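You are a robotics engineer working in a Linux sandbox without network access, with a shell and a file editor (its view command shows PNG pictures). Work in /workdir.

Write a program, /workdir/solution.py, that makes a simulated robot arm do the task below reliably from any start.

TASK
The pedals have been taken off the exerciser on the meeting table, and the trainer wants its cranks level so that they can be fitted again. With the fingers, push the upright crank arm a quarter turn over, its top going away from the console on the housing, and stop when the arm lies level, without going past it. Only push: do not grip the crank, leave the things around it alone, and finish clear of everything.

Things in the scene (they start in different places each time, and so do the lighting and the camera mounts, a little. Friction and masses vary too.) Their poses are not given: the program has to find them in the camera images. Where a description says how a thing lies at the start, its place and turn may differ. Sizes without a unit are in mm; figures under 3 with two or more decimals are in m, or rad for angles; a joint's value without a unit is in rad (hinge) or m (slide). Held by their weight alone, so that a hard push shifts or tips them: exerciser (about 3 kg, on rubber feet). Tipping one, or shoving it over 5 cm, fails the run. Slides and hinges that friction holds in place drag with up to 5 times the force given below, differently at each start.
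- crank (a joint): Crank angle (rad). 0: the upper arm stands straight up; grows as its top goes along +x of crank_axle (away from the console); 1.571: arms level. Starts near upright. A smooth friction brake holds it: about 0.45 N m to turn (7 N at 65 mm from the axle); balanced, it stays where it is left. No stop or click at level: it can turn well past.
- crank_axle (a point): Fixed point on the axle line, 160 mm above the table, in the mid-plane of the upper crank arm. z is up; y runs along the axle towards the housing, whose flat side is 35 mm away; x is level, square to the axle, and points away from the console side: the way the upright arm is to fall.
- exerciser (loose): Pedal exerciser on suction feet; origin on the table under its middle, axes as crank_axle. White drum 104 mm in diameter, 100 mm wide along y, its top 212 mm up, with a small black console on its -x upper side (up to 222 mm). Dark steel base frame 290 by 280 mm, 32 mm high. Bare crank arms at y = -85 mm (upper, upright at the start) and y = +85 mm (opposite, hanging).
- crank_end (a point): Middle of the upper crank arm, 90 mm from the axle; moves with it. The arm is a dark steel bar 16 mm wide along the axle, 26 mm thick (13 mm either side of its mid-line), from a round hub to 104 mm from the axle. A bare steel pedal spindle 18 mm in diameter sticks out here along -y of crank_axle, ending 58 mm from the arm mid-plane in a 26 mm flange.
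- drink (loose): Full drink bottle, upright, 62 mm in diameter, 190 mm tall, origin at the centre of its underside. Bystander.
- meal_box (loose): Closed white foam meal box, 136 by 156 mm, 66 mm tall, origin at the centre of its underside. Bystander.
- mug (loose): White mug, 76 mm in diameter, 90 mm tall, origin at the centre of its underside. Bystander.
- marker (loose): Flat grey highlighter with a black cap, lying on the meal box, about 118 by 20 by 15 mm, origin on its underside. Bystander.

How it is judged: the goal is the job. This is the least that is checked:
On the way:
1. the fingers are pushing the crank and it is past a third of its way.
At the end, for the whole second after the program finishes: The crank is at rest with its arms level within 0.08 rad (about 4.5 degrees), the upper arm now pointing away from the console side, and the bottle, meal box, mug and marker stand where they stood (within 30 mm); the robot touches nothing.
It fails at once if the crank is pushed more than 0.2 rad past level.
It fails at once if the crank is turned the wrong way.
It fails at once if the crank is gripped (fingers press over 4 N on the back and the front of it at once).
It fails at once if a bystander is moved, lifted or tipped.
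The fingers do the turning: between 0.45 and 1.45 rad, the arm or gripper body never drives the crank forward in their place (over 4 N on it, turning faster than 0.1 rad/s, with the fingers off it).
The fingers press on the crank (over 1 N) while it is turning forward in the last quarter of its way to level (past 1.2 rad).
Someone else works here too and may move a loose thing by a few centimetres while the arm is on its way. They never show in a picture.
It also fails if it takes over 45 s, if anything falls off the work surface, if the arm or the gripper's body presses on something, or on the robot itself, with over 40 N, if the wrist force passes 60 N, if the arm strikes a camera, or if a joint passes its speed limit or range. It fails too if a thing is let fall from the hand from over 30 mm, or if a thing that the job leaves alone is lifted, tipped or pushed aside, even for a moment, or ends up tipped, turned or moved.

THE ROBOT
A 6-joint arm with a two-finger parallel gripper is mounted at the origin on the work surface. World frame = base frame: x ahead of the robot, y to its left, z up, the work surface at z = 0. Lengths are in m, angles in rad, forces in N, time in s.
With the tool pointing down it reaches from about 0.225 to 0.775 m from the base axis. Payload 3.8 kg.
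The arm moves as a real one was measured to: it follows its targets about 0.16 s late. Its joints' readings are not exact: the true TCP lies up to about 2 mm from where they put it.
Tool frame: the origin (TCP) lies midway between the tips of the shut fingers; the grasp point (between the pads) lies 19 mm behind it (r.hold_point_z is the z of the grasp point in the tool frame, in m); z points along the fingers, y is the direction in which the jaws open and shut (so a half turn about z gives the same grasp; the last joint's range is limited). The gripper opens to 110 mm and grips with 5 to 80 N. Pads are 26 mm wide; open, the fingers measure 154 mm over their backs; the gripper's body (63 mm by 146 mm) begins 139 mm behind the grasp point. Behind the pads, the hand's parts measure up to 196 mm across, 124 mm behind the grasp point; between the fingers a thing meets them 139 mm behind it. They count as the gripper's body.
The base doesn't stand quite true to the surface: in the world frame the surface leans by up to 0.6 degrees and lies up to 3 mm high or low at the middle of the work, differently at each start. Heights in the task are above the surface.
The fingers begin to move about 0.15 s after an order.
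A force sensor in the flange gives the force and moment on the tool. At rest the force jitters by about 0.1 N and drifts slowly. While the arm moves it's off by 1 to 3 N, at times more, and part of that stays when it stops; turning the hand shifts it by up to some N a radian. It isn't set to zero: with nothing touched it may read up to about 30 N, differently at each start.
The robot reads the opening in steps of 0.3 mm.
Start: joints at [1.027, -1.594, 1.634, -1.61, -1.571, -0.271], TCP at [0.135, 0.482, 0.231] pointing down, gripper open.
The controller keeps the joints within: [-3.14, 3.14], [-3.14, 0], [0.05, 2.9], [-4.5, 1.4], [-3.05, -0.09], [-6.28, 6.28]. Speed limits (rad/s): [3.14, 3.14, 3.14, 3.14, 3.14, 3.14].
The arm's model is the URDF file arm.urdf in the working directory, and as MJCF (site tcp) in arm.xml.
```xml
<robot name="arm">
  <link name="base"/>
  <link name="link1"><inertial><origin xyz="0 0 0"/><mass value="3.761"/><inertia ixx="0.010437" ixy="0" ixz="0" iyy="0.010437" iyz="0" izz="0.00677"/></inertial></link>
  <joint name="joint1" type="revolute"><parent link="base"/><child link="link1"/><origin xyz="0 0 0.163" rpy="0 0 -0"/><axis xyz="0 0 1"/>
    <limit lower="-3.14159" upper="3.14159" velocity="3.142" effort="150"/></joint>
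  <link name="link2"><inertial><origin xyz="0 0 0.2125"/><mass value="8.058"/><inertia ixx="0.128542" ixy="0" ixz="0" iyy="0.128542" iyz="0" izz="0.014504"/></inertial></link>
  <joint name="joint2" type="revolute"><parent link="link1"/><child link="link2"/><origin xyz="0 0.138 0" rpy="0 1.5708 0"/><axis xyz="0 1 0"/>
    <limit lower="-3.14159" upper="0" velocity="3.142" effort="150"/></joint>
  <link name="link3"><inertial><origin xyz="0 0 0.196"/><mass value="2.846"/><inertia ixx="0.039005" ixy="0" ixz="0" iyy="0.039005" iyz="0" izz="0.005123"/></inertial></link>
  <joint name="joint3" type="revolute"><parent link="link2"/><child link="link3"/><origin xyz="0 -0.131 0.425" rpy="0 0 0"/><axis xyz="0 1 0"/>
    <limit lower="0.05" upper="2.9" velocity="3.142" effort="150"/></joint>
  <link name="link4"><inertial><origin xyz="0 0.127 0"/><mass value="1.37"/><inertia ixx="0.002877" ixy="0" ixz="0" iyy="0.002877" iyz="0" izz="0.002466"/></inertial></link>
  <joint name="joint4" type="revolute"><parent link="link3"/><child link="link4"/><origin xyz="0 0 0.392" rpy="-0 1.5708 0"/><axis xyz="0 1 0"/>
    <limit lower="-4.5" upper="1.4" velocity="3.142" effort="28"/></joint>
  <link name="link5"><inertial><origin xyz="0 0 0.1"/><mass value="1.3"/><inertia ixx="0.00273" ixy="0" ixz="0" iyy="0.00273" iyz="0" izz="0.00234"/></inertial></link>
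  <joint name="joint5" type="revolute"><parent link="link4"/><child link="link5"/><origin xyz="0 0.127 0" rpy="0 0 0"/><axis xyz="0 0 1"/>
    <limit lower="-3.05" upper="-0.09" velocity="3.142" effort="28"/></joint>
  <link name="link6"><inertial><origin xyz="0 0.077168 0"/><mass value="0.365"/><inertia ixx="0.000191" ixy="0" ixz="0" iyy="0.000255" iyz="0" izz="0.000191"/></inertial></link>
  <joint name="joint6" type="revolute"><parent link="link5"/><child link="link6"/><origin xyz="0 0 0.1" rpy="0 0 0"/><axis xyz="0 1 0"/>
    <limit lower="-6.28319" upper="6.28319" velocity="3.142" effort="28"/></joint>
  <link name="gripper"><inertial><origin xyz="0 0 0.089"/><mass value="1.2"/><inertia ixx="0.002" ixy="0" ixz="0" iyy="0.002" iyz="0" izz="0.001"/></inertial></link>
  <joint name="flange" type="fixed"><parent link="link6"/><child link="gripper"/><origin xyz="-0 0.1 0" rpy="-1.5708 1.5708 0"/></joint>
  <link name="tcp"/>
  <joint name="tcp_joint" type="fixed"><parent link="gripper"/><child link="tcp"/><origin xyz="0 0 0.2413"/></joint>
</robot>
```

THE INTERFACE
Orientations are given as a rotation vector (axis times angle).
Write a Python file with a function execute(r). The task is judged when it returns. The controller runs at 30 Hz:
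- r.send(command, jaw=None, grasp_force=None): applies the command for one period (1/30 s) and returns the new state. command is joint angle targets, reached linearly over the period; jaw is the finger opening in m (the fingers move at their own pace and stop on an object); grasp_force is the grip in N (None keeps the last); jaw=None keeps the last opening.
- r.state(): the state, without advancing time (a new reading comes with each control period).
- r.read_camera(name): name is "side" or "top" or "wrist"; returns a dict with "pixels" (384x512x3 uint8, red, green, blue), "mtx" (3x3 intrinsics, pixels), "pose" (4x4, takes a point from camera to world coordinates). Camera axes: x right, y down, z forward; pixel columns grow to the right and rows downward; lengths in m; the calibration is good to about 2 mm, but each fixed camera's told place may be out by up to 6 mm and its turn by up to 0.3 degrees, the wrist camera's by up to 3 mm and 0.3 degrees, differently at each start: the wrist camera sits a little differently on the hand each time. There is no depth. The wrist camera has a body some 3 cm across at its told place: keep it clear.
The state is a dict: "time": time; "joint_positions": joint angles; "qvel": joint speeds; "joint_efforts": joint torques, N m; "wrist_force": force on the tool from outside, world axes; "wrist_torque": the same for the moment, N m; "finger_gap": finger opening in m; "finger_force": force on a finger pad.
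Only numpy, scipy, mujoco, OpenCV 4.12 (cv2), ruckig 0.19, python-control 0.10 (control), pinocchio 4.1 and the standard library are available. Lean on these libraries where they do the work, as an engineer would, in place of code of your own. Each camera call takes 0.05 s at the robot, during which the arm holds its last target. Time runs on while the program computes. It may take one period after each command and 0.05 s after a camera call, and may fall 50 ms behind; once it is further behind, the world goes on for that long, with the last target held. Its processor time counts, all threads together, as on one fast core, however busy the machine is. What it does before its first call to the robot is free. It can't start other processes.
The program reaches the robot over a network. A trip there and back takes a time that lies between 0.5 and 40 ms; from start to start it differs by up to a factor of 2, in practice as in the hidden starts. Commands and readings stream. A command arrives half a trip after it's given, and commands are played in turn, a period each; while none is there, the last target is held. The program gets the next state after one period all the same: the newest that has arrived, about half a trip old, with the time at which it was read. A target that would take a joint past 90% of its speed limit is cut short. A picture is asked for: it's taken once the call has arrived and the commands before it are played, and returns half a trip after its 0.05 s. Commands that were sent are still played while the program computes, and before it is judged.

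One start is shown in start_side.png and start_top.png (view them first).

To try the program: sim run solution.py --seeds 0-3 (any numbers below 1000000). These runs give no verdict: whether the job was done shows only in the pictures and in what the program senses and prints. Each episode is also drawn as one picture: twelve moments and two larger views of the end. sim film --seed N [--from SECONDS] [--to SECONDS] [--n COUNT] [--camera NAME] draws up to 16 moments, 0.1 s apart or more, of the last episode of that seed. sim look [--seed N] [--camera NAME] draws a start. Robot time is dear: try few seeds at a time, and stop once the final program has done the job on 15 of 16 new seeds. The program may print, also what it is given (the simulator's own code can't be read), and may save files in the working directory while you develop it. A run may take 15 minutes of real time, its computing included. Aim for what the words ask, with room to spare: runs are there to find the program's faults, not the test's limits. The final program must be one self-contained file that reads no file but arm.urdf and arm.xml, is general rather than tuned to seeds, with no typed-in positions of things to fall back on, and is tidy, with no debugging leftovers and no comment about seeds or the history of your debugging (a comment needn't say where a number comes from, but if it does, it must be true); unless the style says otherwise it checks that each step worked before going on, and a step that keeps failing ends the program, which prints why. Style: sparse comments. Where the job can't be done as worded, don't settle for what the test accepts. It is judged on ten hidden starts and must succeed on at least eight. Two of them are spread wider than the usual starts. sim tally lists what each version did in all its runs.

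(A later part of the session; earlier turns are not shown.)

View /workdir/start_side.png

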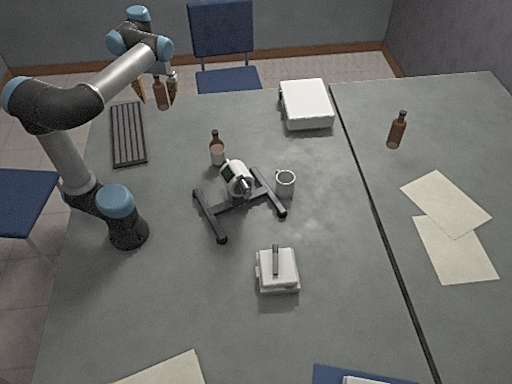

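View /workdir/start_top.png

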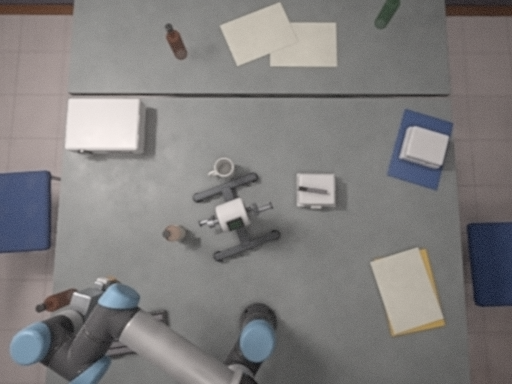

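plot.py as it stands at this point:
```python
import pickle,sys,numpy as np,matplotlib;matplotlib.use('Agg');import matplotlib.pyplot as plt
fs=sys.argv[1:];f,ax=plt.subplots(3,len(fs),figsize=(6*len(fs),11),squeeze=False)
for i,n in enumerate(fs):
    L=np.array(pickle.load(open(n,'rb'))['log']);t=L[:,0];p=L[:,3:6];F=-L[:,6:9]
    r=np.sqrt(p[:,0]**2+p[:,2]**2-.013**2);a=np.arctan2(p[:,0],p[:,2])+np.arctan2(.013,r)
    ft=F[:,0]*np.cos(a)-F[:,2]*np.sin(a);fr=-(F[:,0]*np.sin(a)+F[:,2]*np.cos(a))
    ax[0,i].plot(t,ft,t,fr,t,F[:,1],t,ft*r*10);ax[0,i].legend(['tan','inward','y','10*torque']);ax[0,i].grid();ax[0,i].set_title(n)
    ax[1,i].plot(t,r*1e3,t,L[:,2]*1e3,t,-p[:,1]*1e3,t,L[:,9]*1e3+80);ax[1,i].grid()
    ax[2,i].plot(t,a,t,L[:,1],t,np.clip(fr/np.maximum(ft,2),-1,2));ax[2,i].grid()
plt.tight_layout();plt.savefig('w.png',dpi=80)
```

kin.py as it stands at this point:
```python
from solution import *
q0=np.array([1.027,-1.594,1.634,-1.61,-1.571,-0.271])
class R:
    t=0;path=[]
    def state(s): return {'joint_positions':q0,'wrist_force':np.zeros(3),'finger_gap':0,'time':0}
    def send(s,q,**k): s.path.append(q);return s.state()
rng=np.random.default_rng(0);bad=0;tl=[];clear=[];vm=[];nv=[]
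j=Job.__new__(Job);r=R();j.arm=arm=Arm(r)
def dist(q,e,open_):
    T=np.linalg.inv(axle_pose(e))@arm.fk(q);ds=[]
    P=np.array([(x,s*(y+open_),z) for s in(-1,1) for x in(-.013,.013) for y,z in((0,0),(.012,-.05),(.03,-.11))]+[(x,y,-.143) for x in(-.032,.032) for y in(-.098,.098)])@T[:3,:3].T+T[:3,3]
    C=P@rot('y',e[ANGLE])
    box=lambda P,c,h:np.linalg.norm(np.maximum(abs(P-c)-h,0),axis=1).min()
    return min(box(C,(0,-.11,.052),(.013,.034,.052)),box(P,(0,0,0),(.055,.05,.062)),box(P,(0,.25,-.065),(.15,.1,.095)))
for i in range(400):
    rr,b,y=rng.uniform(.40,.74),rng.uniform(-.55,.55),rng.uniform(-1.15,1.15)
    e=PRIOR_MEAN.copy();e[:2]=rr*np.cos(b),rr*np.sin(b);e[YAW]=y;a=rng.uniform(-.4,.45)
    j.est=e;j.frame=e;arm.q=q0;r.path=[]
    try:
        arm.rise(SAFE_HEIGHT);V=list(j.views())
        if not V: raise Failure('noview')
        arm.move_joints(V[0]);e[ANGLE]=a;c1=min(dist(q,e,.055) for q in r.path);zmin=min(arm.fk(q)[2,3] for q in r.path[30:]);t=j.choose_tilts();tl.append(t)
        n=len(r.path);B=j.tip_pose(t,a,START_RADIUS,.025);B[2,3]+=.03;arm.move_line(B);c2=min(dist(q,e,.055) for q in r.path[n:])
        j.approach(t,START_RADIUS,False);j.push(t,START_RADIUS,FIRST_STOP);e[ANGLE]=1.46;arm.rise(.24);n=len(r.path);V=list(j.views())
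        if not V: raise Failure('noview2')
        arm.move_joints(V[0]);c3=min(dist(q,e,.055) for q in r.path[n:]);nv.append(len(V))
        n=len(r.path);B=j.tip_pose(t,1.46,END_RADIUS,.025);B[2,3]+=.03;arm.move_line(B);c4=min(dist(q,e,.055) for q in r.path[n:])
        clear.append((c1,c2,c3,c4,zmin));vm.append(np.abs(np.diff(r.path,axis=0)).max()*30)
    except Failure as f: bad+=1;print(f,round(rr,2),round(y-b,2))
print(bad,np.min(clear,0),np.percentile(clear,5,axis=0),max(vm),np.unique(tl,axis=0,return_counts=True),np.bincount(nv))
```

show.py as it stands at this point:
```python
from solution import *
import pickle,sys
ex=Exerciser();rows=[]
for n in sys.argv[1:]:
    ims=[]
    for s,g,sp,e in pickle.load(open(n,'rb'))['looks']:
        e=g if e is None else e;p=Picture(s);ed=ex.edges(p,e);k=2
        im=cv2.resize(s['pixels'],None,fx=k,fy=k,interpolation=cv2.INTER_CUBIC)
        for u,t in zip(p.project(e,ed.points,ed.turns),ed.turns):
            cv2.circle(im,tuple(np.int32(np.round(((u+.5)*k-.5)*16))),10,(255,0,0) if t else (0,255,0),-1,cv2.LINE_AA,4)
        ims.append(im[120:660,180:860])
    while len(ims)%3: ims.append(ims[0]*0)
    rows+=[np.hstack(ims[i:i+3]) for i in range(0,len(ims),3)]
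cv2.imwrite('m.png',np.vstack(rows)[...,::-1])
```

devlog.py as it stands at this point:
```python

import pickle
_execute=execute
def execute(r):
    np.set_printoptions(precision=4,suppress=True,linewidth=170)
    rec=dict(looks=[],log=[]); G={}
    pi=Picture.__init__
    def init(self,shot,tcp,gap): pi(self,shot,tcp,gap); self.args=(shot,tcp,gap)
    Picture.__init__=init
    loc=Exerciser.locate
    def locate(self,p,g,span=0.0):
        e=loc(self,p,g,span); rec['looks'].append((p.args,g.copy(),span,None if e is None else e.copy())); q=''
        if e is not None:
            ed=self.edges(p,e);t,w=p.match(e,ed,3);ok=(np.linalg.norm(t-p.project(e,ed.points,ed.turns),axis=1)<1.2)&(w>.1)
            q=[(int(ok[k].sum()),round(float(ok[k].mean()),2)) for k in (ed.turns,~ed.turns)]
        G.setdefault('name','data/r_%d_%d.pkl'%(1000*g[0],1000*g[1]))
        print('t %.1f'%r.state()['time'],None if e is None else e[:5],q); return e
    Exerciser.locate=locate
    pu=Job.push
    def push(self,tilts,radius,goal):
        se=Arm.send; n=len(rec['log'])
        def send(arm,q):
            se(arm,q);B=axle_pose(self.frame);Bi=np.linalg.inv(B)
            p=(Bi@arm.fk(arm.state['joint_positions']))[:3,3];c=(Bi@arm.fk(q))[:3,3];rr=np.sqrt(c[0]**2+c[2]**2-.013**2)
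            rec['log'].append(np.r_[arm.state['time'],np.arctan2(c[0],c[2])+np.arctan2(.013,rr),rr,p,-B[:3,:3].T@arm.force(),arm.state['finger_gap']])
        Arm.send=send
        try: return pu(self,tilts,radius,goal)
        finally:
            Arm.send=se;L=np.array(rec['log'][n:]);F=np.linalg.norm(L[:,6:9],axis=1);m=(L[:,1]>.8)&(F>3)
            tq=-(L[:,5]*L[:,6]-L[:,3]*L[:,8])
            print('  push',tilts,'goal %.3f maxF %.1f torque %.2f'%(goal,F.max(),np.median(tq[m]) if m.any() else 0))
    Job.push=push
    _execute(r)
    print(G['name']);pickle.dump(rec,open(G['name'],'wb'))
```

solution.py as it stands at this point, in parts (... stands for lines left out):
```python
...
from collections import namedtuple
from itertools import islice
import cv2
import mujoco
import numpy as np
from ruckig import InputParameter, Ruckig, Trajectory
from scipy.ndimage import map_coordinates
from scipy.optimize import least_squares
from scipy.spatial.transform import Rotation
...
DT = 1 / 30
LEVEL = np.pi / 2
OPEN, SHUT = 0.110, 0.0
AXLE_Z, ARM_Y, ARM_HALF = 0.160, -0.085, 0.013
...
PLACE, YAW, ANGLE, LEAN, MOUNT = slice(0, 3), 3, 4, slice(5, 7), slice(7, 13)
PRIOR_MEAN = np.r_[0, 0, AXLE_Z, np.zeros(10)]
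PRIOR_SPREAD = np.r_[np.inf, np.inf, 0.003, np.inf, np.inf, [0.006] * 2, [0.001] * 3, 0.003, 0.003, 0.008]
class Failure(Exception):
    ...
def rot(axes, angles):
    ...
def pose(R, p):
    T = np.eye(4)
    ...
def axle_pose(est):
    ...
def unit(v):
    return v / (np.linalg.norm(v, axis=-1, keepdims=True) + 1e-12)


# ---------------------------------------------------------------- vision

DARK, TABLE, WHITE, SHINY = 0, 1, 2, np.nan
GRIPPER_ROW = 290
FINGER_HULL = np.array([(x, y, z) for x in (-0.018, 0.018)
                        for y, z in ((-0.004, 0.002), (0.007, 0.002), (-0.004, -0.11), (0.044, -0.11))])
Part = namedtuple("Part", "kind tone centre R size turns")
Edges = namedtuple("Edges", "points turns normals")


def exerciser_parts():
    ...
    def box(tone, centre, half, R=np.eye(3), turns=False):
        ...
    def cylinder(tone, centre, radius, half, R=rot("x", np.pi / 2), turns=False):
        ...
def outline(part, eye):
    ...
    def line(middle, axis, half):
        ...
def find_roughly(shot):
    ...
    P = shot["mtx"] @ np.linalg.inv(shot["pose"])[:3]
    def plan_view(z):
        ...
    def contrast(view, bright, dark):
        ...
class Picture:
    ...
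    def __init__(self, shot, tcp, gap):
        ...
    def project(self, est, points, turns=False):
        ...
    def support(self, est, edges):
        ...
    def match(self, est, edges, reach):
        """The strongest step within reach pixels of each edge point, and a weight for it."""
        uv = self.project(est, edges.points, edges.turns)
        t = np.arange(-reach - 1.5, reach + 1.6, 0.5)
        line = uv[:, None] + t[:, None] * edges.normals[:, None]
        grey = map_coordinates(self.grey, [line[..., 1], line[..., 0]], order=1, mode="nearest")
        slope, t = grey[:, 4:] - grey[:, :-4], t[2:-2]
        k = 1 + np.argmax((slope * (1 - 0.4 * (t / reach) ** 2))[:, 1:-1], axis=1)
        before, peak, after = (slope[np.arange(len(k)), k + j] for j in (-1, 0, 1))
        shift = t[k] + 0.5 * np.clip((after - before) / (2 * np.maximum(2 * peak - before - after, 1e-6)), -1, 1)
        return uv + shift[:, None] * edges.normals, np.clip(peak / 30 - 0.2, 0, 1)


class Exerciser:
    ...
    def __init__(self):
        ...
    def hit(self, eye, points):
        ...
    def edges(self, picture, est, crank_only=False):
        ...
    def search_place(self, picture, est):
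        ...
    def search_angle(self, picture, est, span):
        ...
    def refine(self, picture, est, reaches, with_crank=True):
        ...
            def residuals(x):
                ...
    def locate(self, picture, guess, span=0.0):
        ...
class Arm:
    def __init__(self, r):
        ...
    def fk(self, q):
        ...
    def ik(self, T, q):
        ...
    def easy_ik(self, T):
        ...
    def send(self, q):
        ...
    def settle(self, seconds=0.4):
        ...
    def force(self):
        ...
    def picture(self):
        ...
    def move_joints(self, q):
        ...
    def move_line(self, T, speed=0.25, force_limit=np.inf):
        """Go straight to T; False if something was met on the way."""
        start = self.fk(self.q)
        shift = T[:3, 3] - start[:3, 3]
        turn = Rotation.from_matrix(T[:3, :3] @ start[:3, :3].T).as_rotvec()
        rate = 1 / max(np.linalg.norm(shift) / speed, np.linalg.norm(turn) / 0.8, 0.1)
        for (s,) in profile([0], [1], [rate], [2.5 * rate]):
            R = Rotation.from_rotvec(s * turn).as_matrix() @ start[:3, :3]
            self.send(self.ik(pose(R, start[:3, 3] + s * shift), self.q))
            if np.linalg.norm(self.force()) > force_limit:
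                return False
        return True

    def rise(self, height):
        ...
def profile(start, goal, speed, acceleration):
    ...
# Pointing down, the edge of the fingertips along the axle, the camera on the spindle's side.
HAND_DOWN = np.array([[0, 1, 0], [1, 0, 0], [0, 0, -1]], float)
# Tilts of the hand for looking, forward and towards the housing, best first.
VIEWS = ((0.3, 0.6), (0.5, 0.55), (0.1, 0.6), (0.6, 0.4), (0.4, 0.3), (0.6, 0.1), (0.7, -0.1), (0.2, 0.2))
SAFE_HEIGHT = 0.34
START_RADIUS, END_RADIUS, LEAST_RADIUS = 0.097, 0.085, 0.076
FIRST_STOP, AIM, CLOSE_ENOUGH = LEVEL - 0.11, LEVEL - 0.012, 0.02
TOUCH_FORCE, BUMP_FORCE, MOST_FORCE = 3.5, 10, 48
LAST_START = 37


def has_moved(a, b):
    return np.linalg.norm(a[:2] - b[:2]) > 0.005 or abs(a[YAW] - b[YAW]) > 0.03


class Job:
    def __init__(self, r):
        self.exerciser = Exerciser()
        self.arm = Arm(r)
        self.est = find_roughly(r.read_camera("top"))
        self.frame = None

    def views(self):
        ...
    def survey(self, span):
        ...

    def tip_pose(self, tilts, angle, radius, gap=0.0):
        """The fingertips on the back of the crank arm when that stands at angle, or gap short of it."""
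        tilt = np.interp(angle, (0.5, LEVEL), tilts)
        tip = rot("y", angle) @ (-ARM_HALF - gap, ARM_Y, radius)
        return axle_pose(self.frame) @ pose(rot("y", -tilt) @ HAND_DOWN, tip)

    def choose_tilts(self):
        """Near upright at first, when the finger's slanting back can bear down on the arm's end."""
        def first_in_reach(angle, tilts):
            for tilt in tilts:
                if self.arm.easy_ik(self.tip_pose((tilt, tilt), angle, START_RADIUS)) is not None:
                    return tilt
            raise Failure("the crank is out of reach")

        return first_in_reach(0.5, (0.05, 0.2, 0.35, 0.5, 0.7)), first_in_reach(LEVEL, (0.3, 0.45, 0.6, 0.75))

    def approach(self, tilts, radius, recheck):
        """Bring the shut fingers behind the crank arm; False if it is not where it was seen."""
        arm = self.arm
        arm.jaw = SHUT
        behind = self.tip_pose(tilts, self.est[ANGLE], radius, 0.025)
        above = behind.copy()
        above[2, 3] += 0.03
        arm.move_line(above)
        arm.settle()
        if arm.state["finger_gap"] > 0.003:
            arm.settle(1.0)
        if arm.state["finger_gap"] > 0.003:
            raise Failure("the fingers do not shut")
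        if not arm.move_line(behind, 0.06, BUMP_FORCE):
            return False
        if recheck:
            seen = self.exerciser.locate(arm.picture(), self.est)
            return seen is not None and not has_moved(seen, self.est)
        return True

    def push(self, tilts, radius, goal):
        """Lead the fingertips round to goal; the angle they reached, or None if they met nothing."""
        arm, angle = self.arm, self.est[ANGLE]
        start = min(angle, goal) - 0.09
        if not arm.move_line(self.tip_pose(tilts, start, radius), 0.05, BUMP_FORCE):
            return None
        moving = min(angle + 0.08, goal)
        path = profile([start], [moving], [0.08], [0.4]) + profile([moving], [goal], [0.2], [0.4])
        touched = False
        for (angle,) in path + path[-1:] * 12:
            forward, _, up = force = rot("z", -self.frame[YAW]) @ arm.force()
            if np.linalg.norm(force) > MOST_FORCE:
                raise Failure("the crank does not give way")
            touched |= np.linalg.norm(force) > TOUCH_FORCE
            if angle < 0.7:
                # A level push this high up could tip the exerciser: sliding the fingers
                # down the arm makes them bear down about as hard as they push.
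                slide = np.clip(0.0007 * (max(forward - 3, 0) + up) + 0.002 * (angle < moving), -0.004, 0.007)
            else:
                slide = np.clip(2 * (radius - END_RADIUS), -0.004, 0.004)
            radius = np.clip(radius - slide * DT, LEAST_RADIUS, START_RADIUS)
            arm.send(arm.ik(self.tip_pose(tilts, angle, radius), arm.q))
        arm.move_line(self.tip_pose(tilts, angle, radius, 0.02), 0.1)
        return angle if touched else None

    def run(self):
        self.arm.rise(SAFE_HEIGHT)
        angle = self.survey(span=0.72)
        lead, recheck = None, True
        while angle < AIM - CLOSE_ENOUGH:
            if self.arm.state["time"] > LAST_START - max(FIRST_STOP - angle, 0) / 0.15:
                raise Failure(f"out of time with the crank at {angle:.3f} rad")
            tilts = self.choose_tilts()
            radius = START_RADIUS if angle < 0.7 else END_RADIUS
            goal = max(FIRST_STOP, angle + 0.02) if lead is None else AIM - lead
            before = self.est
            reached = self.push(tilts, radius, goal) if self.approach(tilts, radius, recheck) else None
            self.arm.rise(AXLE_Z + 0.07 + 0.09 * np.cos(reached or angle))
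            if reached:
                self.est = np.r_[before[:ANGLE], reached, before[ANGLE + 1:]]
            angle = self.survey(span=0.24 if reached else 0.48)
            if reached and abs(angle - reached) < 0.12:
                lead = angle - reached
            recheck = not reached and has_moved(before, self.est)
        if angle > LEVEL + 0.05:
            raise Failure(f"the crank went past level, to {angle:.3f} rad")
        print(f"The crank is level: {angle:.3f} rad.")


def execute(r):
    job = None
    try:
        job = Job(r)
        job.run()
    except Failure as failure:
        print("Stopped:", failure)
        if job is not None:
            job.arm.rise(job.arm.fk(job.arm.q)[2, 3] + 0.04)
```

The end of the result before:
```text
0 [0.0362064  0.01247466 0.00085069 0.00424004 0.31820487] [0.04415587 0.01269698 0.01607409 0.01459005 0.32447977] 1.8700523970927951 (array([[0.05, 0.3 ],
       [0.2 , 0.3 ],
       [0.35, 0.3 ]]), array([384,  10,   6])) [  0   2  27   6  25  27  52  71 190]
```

```bash
cd /workdir; python - <<'E'
s=open('solution.py').read()
def rep(a,b):
    global s
    assert s.count(a)==1,a
    s=s.replace(a,b)
rep("above[2, 3] += 0.03","above[2, 3] = clear_height(self.est[ANGLE])")
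rep("self.arm.rise(AXLE_Z + 0.07 + 0.09 * np.cos(reached or angle))","self.arm.rise(clear_height(reached or angle))")
rep("class Job:",'''def clear_height(angle):
    return AXLE_Z + 0.11 + 0.04 * np.cos(angle)


class Job:''')
open('solution.py','w').write(s)
s=open('kin.py').read()
s=s.replace("B[2,3]+=.03;arm.move_line(B);c2","B[2,3]=clear_height(a);arm.move_line(B);c2").replace("B[2,3]+=.03","B[2,3]=clear_height(1.46)").replace("arm.rise(.24)","arm.rise(clear_height(1.46))")
open('kin.py','w').write(s)
s=open('show.py').read()
s=s.replace("p=Picture(s)","p=Picture(*s);s=s[0]").replace("        for u,t in","        cv2.drawContours(im,cv2.findContours(cv2.resize(1-p.free,None,fx=k,fy=k),cv2.RETR_LIST,cv2.CHAIN_APPROX_SIMPLE)[0],-1,(0,0,255))\n        for u,t in").replace("%3","%4").replace("i+3","i+4").replace(",3)]",",4)]").replace("180:860","220:800")
open('show.py','w').write(s)
E
python kin.py; cat solution.py devlog.py > run1.py; sim run run1.py --seeds 3,5,6,112
```

```text
the hand cannot reach where it is needed 0.69 1.44
the hand cannot reach where it is needed 0.71 1.41
2 [0.0362064  0.04783137 0.01992849 0.03720943 0.31820487] [0.0440924  0.04787451 0.03167818 0.03806384 0.32449269] 1.8700527712853754 (array([[0.05, 0.3 ],
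       [0.2 , 0.3 ],
       [0.35, 0.3 ]]), array([384,  10,   6])) [  0   0  27   6  25  27  52  71 190]
seed 3: ran (38.07 s, 1.04 s of it while the program computed)
  peaks (forces smoothed over 0.04 s; joint_speed as a share of its limit): {'wrist_N': 23.89, 'joint_speed': 0.38}
  printed:
    t 4.4 [ 0.4824 -0.01    0.1579 -0.1958 -0.2431] [(69, 1.0), (496, 0.84)]
    t 8.5 [ 0.485  -0.011   0.1594 -0.1959 -0.2431] [(9, 0.18), (197, 0.76)]
      push (0.05, 0.3) goal 1.461 maxF 24.2 torque 1.04
    t 24.7 [ 0.483  -0.0095  0.158  -0.1953  1.4306] [(55, 0.6), (455, 0.86)]
      push (0.05, 0.3) goal 1.589 maxF 13.3 torque 1.06
    t 36.8 [ 0.4831 -0.0094  0.1579 -0.1951  1.5802] [(46, 0.55), (460, 0.88)]
    The crank is level: 1.580 rad.
    data/r_480_-15.pkl
seed 5: ran (36.76 s, 1.0 s of it while the program computed)
  peaks (forces smoothed over 0.04 s; joint_speed as a share of its limit): {'wrist_N': 21.19, 'joint_speed': 0.38}
  printed:
    t 4.1 [ 0.4468  0.1695  0.1574  0.2844 -0.2695] [(52, 0.81), (478, 0.81)]
    t 8.2 [ 0.4482  0.1678  0.1593  0.2783 -0.2695] [(36, 0.73), (230, 0.87)]
      push (0.05, 0.3) goal 1.461 maxF 20.8 torque 1.10
    t 24.6 [0.4469 0.1697 0.1576 0.2838 1.4701] [(77, 0.85), (452, 0.85)]
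      push (0.05, 0.3) goal 1.549 maxF 14.2 torque 1.09
    t 35.5 [0.4469 0.1697 0.1575 0.284  1.5726] [(77, 0.93), (436, 0.83)]
    The crank is level: 1.573 rad.
    data/r_449_165.pkl
seed 6: ran (34.84 s, 1.09 s of it while the program computed)
  peaks (forces smoothed over 0.04 s; joint_speed as a share of its limit): {'wrist_N': 14.94, 'joint_speed': 0.38}
  printed:
    t 4.3 [0.5044 0.0049 0.1627 0.0211 0.2977] [(93, 0.99), (437, 0.85)]
    t 8.0 [0.5048 0.0058 0.1641 0.0166 0.2977] [(39, 0.81), (256, 0.9)]
      push (0.05, 0.3) goal 1.461 maxF 14.8 torque 1.01
    t 21.5 [0.5045 0.0047 0.1627 0.0217 1.4196] [(92, 1.0), (443, 0.84)]
      push (0.05, 0.3) goal 1.600 maxF 12.9 torque 1.02
    t 33.5 [0.5044 0.0047 0.1627 0.0216 1.5774] [(84, 0.99), (438, 0.84)]
    The crank is level: 1.577 rad.
    data/r_505_5.pkl
seed 112: ran (37.71 s, 1.01 s of it while the program computed)
  peaks (forces smoothed over 0.04 s; joint_speed as a share of its limit): {'wrist_N': 24.09, 'joint_speed': 0.46}
  printed:
    t 4.0 [ 0.5798  0.051   0.1574 -0.952  -0.2532] [(51, 0.96), (493, 0.85)]
    t 8.1 [ 0.5804  0.0502  0.1589 -0.9504 -0.2532] [(11, 0.24), (220, 0.84)]
      push (0.05, 0.3) goal 1.461 maxF 24.5 torque 1.03
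    t 24.4 [ 0.5805  0.0512  0.1574 -0.9525  1.4333] [(56, 0.62), (455, 0.86)]
      push (0.05, 0.3) goal 1.586 maxF 13.7 torque 1.08
    t 36.4 [ 0.5807  0.0512  0.1573 -0.9518  1.5832] [(59, 0.7), (455, 0.87)]
    The crank is level: 1.583 rad.
    data/r_575_54.pkl
seed 3 drawn, picture: /workdir/pics/film_15_3.png
seed 5 drawn, picture: /workdir/pics/film_15_5.png
seed 6 drawn, picture: /workdir/pics/film_15_6.png
seed 112 drawn, picture: /workdir/pics/film_15_112.png
4 run
```

```bash
cd /workdir; F="data/r_480_-15.pkl data/r_449_165.pkl data/r_505_5.pkl data/r_575_54.pkl"; python plot.py $F; python show.py $F
```

View /workdir/w.png

View /workdir/m.png

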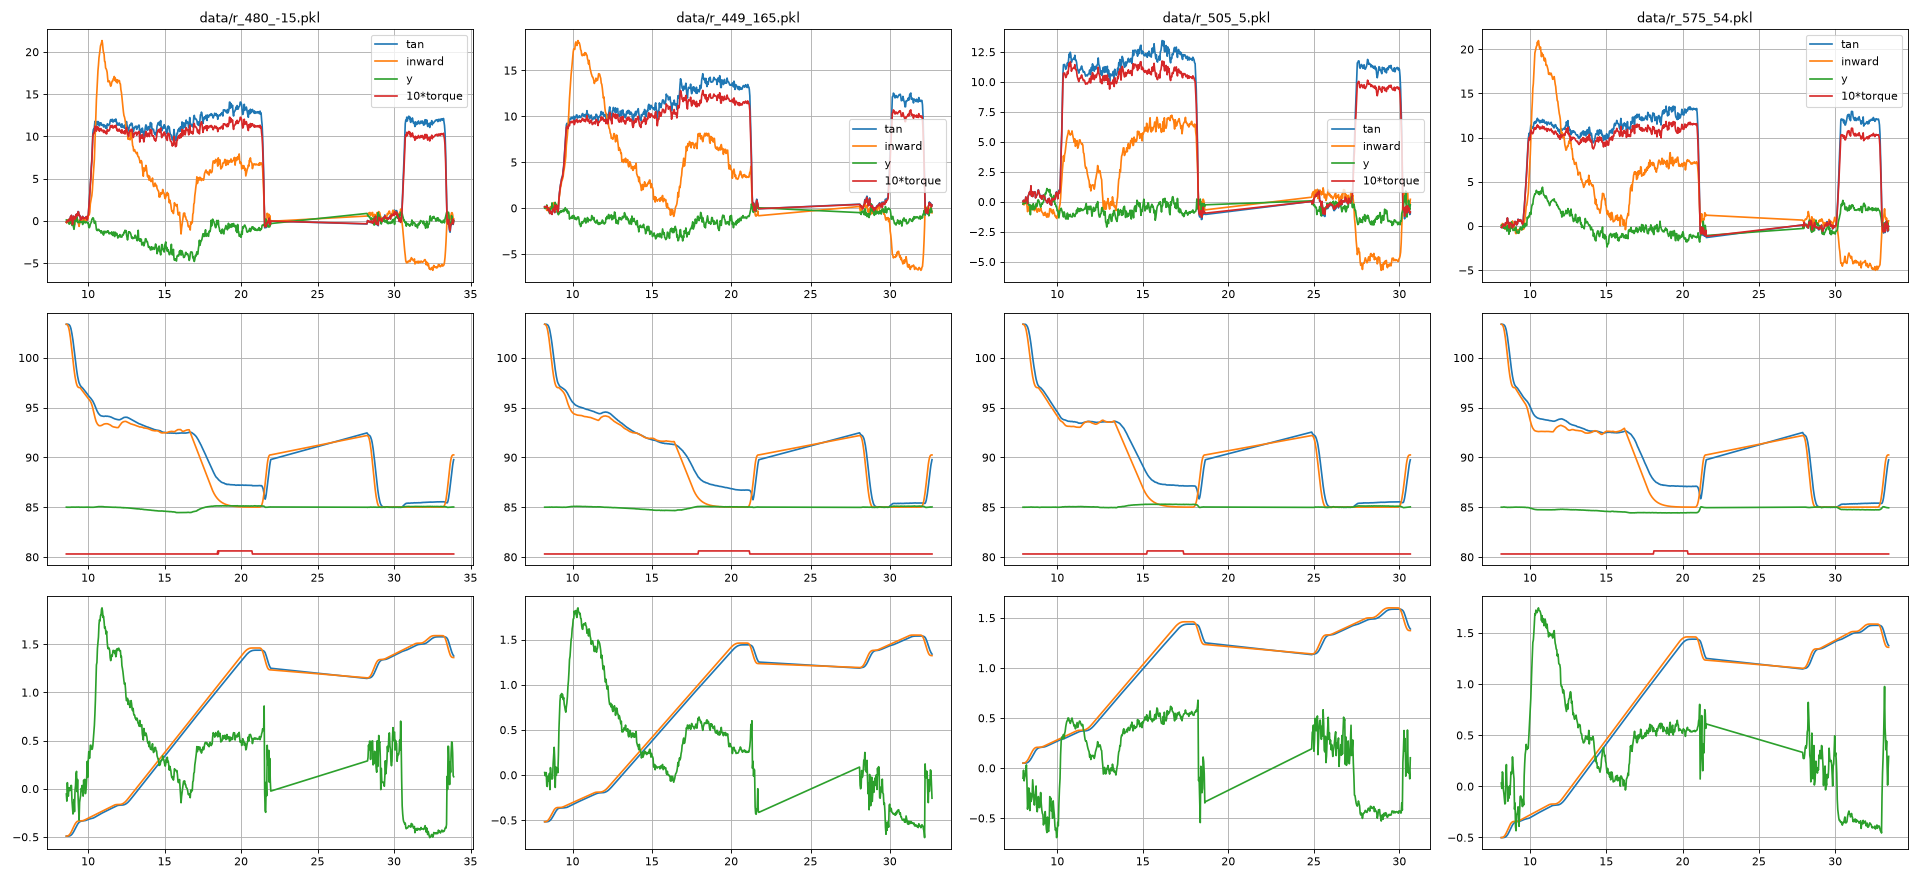

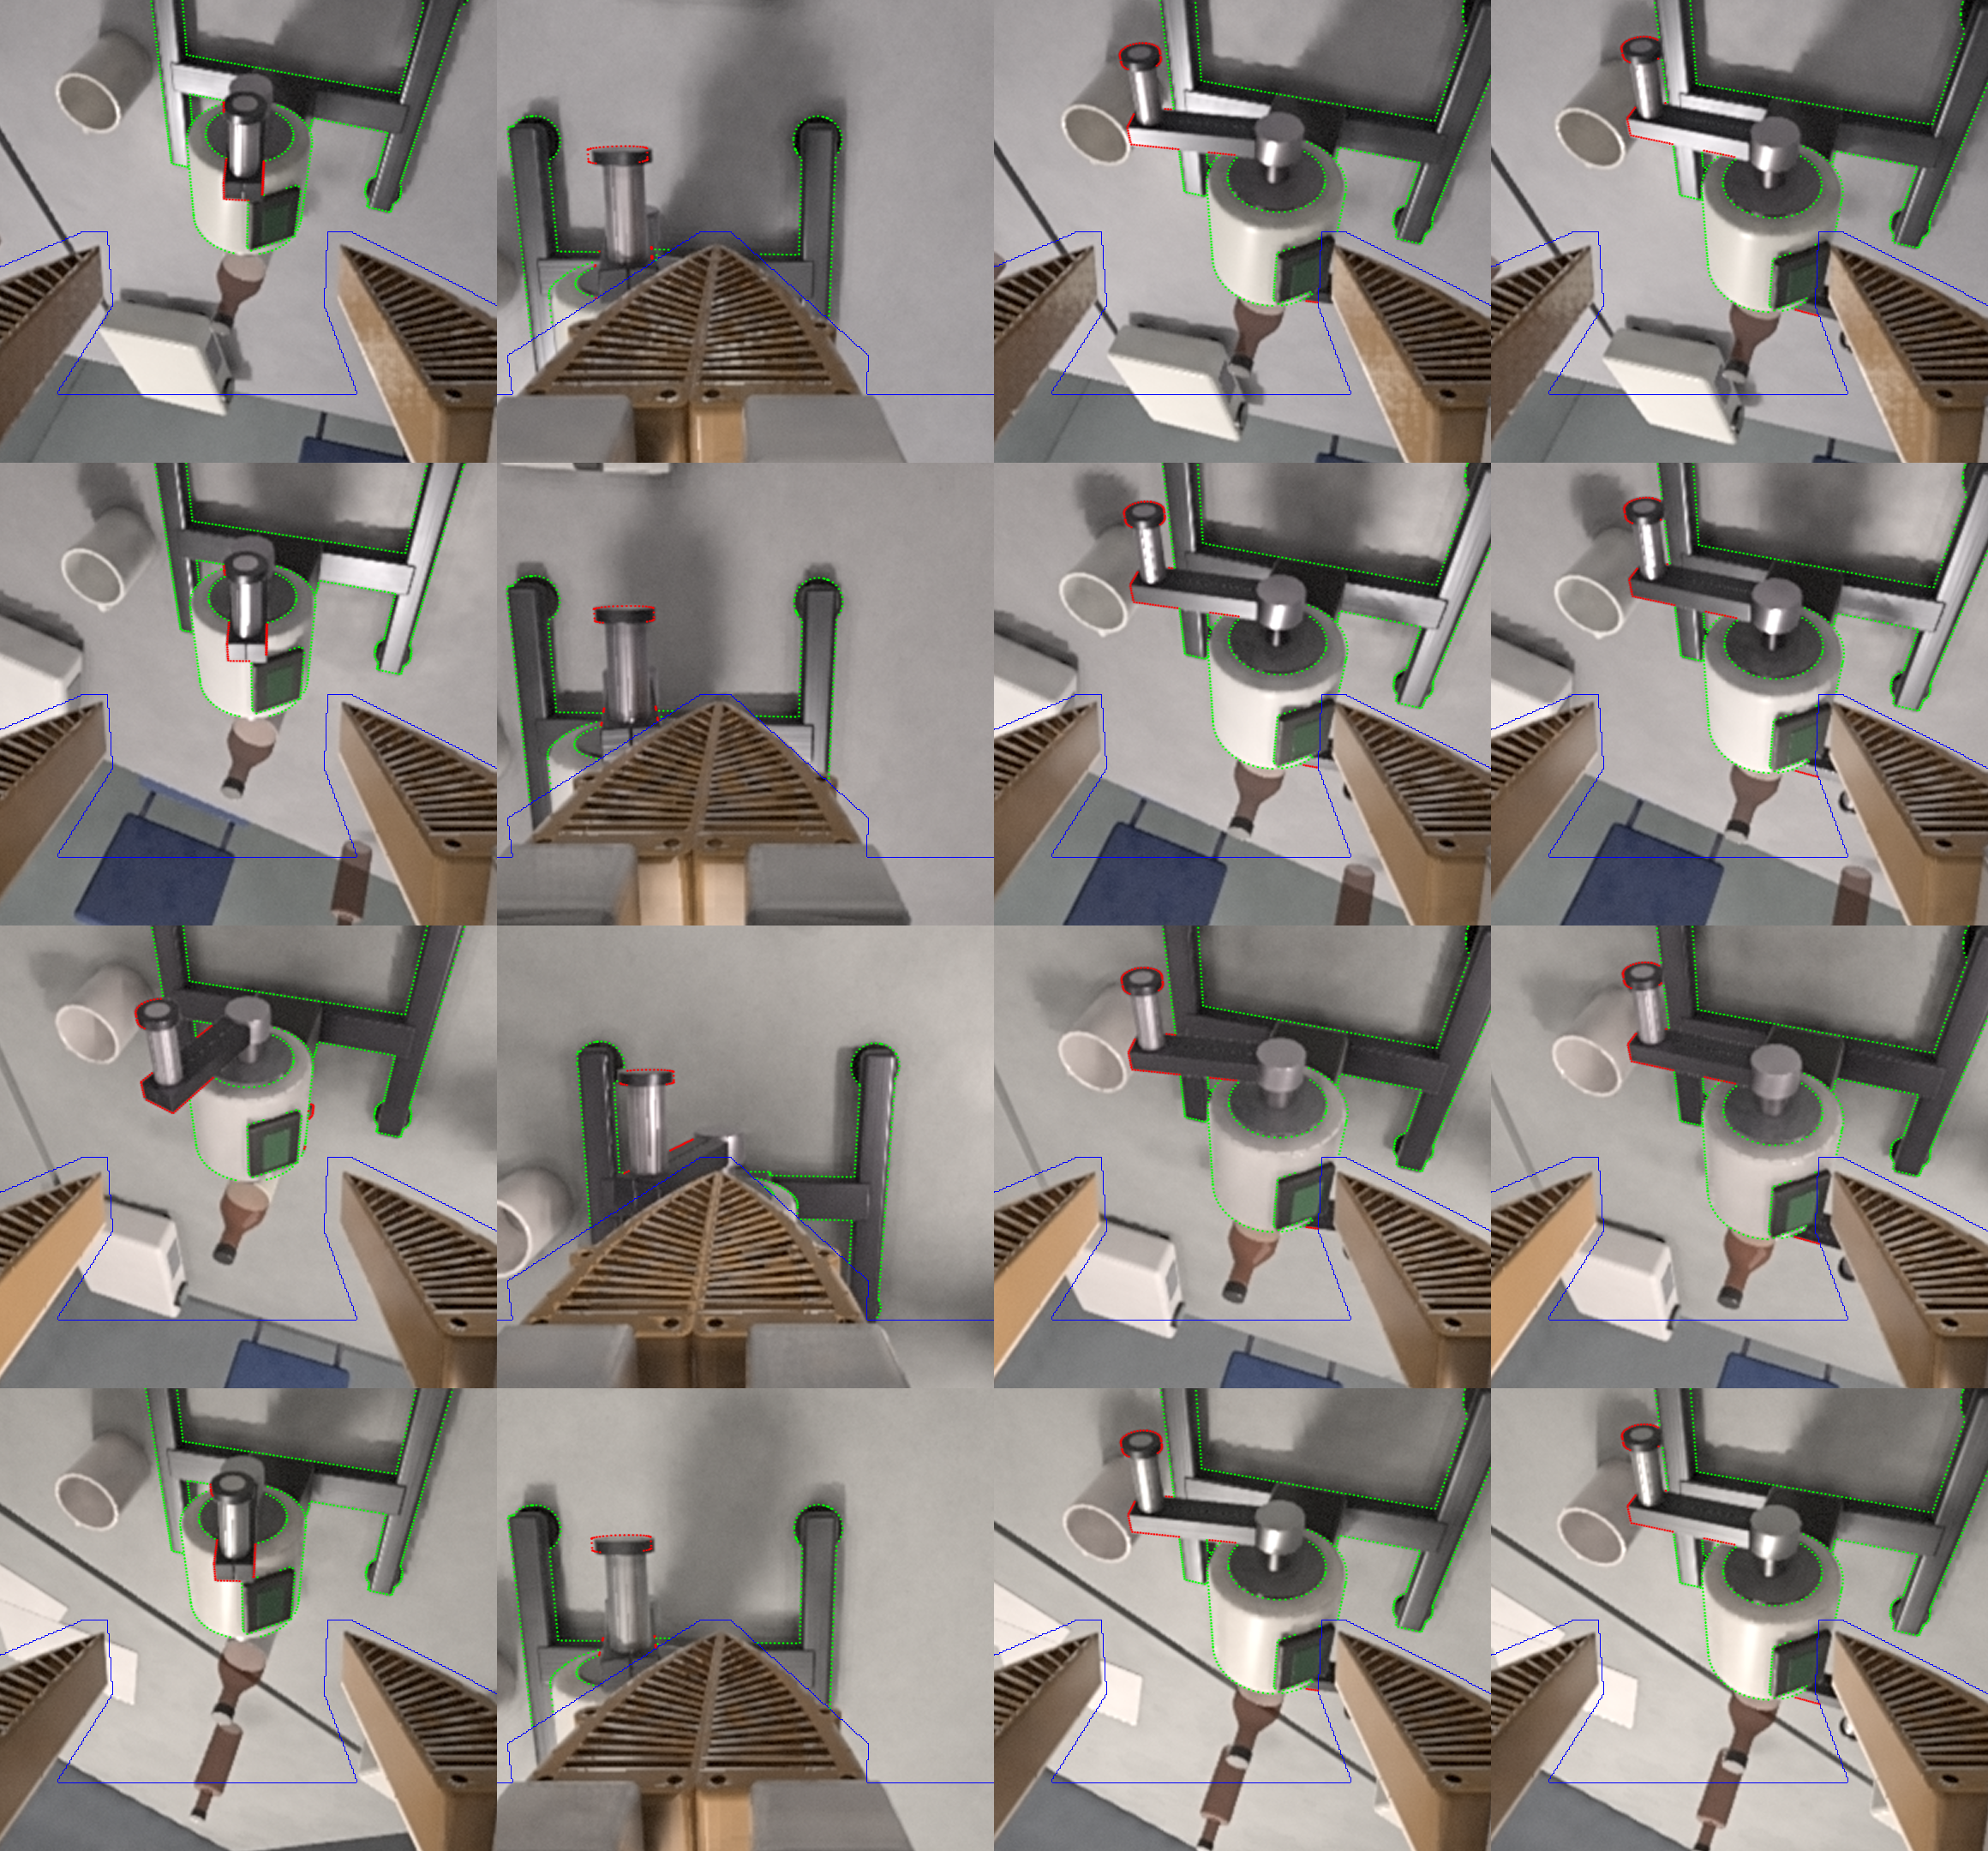

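```bash
cd /workdir; python - <<'E'
s=open('solution.py').read()
def rep(a,b):
    global s
    assert s.count(a)==1,a
    s=s.replace(a,b)
rep("        k = 1 + np.argmax(","        slope = np.maximum(slope, -0.5 * slope)  # glare can turn dark steel bright\n        k = 1 + np.argmax(")
rep("(0.044, -0.11)","(0.050, -0.11)")
rep("[2.5 * rate]","[3.5 * rate]")
a=s.index("    def choose_tilts(");b=s.index("def execute(r)")
s=s[:a]+'''    def choose_tilts(self):
        """Near upright at first, when the finger's slanting back can bear down on the arm's end."""
        def first_in_reach(angle, tilts):
            for tilt in tilts:
                T = self.tip_pose((tilt, tilt), angle, START_RADIUS)
                T[2, 3] = clear_height(angle)
                if self.arm.easy_ik(T) is not None:
                    return tilt
            raise Failure("the crank is out of reach")

        return first_in_reach(0.5, (0.05, 0.2, 0.35, 0.5, 0.7)), first_in_reach(LEVEL, (0.3, 0.45, 0.6, 0.75))

    def approach(self, tilts, recheck):
        """Bring the shut fingers behind the crank arm; False if it is not where it was seen."""
        arm = self.arm
        arm.jaw = SHUT
        behind = self.tip_pose(tilts, self.est[ANGLE], START_RADIUS, STAND_OFF)
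        above = behind.copy()
        above[2, 3] = clear_height(self.est[ANGLE])
        arm.move_line(above)
        arm.move_line(behind, 0.12)
        if recheck:
            seen = self.exerciser.locate(arm.picture(), self.est)
            if seen is None or has_moved(seen, self.est):
                return False
        for _ in range(5):
            arm.settle(0.1 if recheck else 0.35)
            if arm.state["finger_gap"] < 0.003:
                return True
        raise Failure("the fingers do not shut")

    def push(self, tilts, goal):
        """Lead the fingertips round to goal; False if they did not meet the crank as expected."""
        arm, radius = self.arm, START_RADIUS

        def tip(angle, gap=0.0):
            # Every push ends sliding inwards alike, so that friction bends the arm alike.
            lever = np.interp(angle, (STEEP, goal - 0.15, goal), (radius, END_RADIUS + 0.006, END_RADIUS))
            return self.tip_pose(tilts, angle, lever, gap)

        start, moving = self.est[ANGLE] - 0.08, self.est[ANGLE] + 0.08
        if not arm.move_line(tip(start), 0.06, BUMP_FORCE):
            return False
        if moving < STEEP:
            path = profile([start], [moving], [0.1], [0.6]) + profile([moving], [goal], [0.28], [0.4])
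        else:
            path = profile([start], [goal], [0.2], [0.4])
        for (angle,) in path + path[-1:] * 12:
            force = rot("z", -self.frame[YAW]) @ arm.force()
            if np.linalg.norm(force) > MOST_FORCE:
                raise Failure("the crank does not give way")
            if angle < STEEP:
                # A level push this high up could tip the exerciser: sliding the fingers
                # down the arm makes them bear down about as hard as they push.
                slide = 0.0007 * (max(force[0] - 3, 0) + force[2]) + 0.002 * (angle < moving)
                radius = np.clip(radius - DT * np.clip(slide, -0.004, 0.007), LEAST_RADIUS, START_RADIUS)
            arm.send(arm.ik(tip(angle), arm.q))
        arm.move_line(tip(goal, 0.02), 0.1)
        self.est = np.r_[self.est[:ANGLE], goal, self.est[ANGLE + 1:]]
        return True

    def run(self):
        """Push to just short of level, measure the crank's lead on the fingers, and push the rest."""
        self.arm.rise(SAFE_HEIGHT)
        angle = self.survey(span=0.72)
        lead, recheck = None, True
        while angle < AIM - CLOSE_ENOUGH:
            if self.arm.state["time"] + max(FIRST_STOP - angle, 0) / 0.2 > LAST_START:
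                raise Failure(f"out of time with the crank at {angle:.3f} rad")
            tilts, before = self.choose_tilts(), self.est
            goal = max(FIRST_STOP, angle + 0.02) if lead is None else AIM - lead
            pushed = self.approach(tilts, recheck) and self.push(tilts, goal)
            self.arm.rise(clear_height(self.est[ANGLE]))
            angle = self.survey(span=0.2 if pushed else 0.6)
            if pushed and abs(angle - goal) < 0.12:
                lead = angle - goal
            recheck = not pushed and has_moved(before, self.est)
        if angle > LEVEL + 0.04:
            raise Failure(f"the crank went past level, to {angle:.3f} rad")
        print(f"The crank is level: {angle:.3f} rad.")


'''+s[b:]
rep("TOUCH_FORCE, BUMP_FORCE, MOST_FORCE = 3.5, 10, 48\nLAST_START = 37","STAND_OFF, STEEP = 0.045, 0.7\nBUMP_FORCE, MOST_FORCE = 8, 48\nLAST_START = 34")
open('solution.py','w').write(s)
s=open('devlog.py').read().replace("tilts,radius,goal","tilts,goal");open('devlog.py','w').write(s)
s=open('kin.py').read().replace("j.approach(t,START_RADIUS,False);j.push(t,START_RADIUS,FIRST_STOP);e[ANGLE]=1.46","j.approach(t,False);j.push(t,FIRST_STOP);e[ANGLE]=1.46;j.est=e").replace(",.025)",",STAND_OFF)");open('kin.py','w').write(s)
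E
cat > rob.py <<'E'
from solution import *
import pickle,glob,sys
np.set_printoptions(precision=3,suppress=True,linewidth=170)
ex=Exerciser();rng=np.random.default_rng(0)
def qual(p,e):
    ed=ex.edges(p,e);t,w=p.match(e,ed,3);ok=(np.linalg.norm(t-p.project(e,ed.points,ed.turns),axis=1)<1.2)&(w>.1)
    return [(int(ok[k].sum()),round(float(ok[k].mean()),2)) for k in (ed.turns,~ed.turns)]
for f in sorted(glob.glob(sys.argv[1])):
    for a,g,sp,e in pickle.load(open(f,'rb'))['looks']:
        p=Picture(*a);n=ex.locate(p,g,sp)
        if n is None or e is None: print(f,'NONE',n,e);continue
        errs=[]
        for k in range(3):
            h=n.copy();h[:2]+=rng.uniform(-.04,.04,2);h[3]+=rng.uniform(-.18,.18);h[4]+=rng.uniform(-.7,.7)*sp;h[2]=.16;h[5:]=0
            m=ex.locate(p,h,sp);errs.append((9,9) if m is None else (np.linalg.norm((m-n)[:3])*1e3,abs(m-n)[4]))
        wr=[]
        if sp:
            for d in (-.6,-.3,.3):
                h=n.copy();h[4]+=d;m=ex.locate(p,h,.08);wr.append(None if m is None else round(m[4]-n[4],3))
        print(f[5:],sp,'dθ %.3f'%(n[4]-e[4]),qual(p,n),np.max(errs,0),wr)
E
python kin.py; python rob.py 'data/r_*.pkl'
```

```text
the hand cannot reach where it is needed 0.69 1.44
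the crank is out of reach 0.71 1.41
2 [0.0362071  0.04837042 0.02248284 0.02766664 0.31820628] [0.04409977 0.0483811  0.03156416 0.0376591  0.32449509] 1.9474084240995793 (array([[0.05, 0.3 ],
       [0.2 , 0.3 ],
       [0.35, 0.3 ],
       [0.35, 0.45],
       [0.5 , 0.45],
       [0.7 , 0.3 ],
       [0.7 , 0.45],
       [0.7 , 0.6 ]]), array([359,  21,   9,   4,   3,   1,   1,   1])) [  0   0  27   6  25  27  52  71 190]
r_449_165.pkl 0.72 dθ -0.000 [(56, 0.88), (511, 0.86)] [0.049 0.   ] [None, None, None]
r_449_165.pkl 0.0 dθ 0.000 [(35, 0.74), (216, 0.86)] [0.008 0.   ] []
r_449_165.pkl 0.24 dθ 0.001 [(87, 0.96), (464, 0.88)] [0.006 0.   ] [None, None, None]
r_449_165.pkl 0.24 dθ 0.000 [(81, 0.98), (445, 0.85)] [0.009 0.   ] [None, None, None]
r_480_-15.pkl 0.72 dθ -0.002 [(67, 1.0), (509, 0.86)] [0.006 0.   ] [None, None, None]
r_480_-15.pkl 0.0 dθ 0.000 [(9, 0.2), (186, 0.75)] [0.046 0.   ] []
r_480_-15.pkl 0.24 dθ -0.002 [(76, 0.83), (438, 0.83)] [0.001 0.   ] [None, None, None]
r_480_-15.pkl 0.24 dθ -0.004 [(80, 0.95), (455, 0.87)] [0.005 0.   ] [None, None, None]
r_505_5.pkl 0.72 dθ -0.000 [(93, 0.99), (432, 0.84)] [0.003 0.   ] [None, None, None]
r_505_5.pkl 0.0 dθ 0.000 [(39, 0.83), (223, 0.89)] [0.006 0.   ] []
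r_505_5.pkl 0.24 dθ -0.000 [(92, 1.0), (442, 0.84)] [0.011 0.   ] [None, None, None]
r_505_5.pkl 0.24 dθ -0.000 [(84, 0.99), (436, 0.83)] [0.002 0.   ] [None, None, None]
r_575_54.pkl 0.72 dθ -0.000 [(51, 0.96), (514, 0.88)] [0.009 0.   ] [None, None, None]
r_575_54.pkl 0.0 dθ 0.000 [(9, 0.21), (202, 0.82)] [0.007 0.   ] []
r_575_54.pkl 0.24 dθ -0.000 [(73, 0.8), (469, 0.89)] [0.02 0.  ] [None, None, None]
r_575_54.pkl 0.24 dθ 0.001 [(76, 0.9), (458, 0.88)] [0.003 0.   ] [None, None, None]
```

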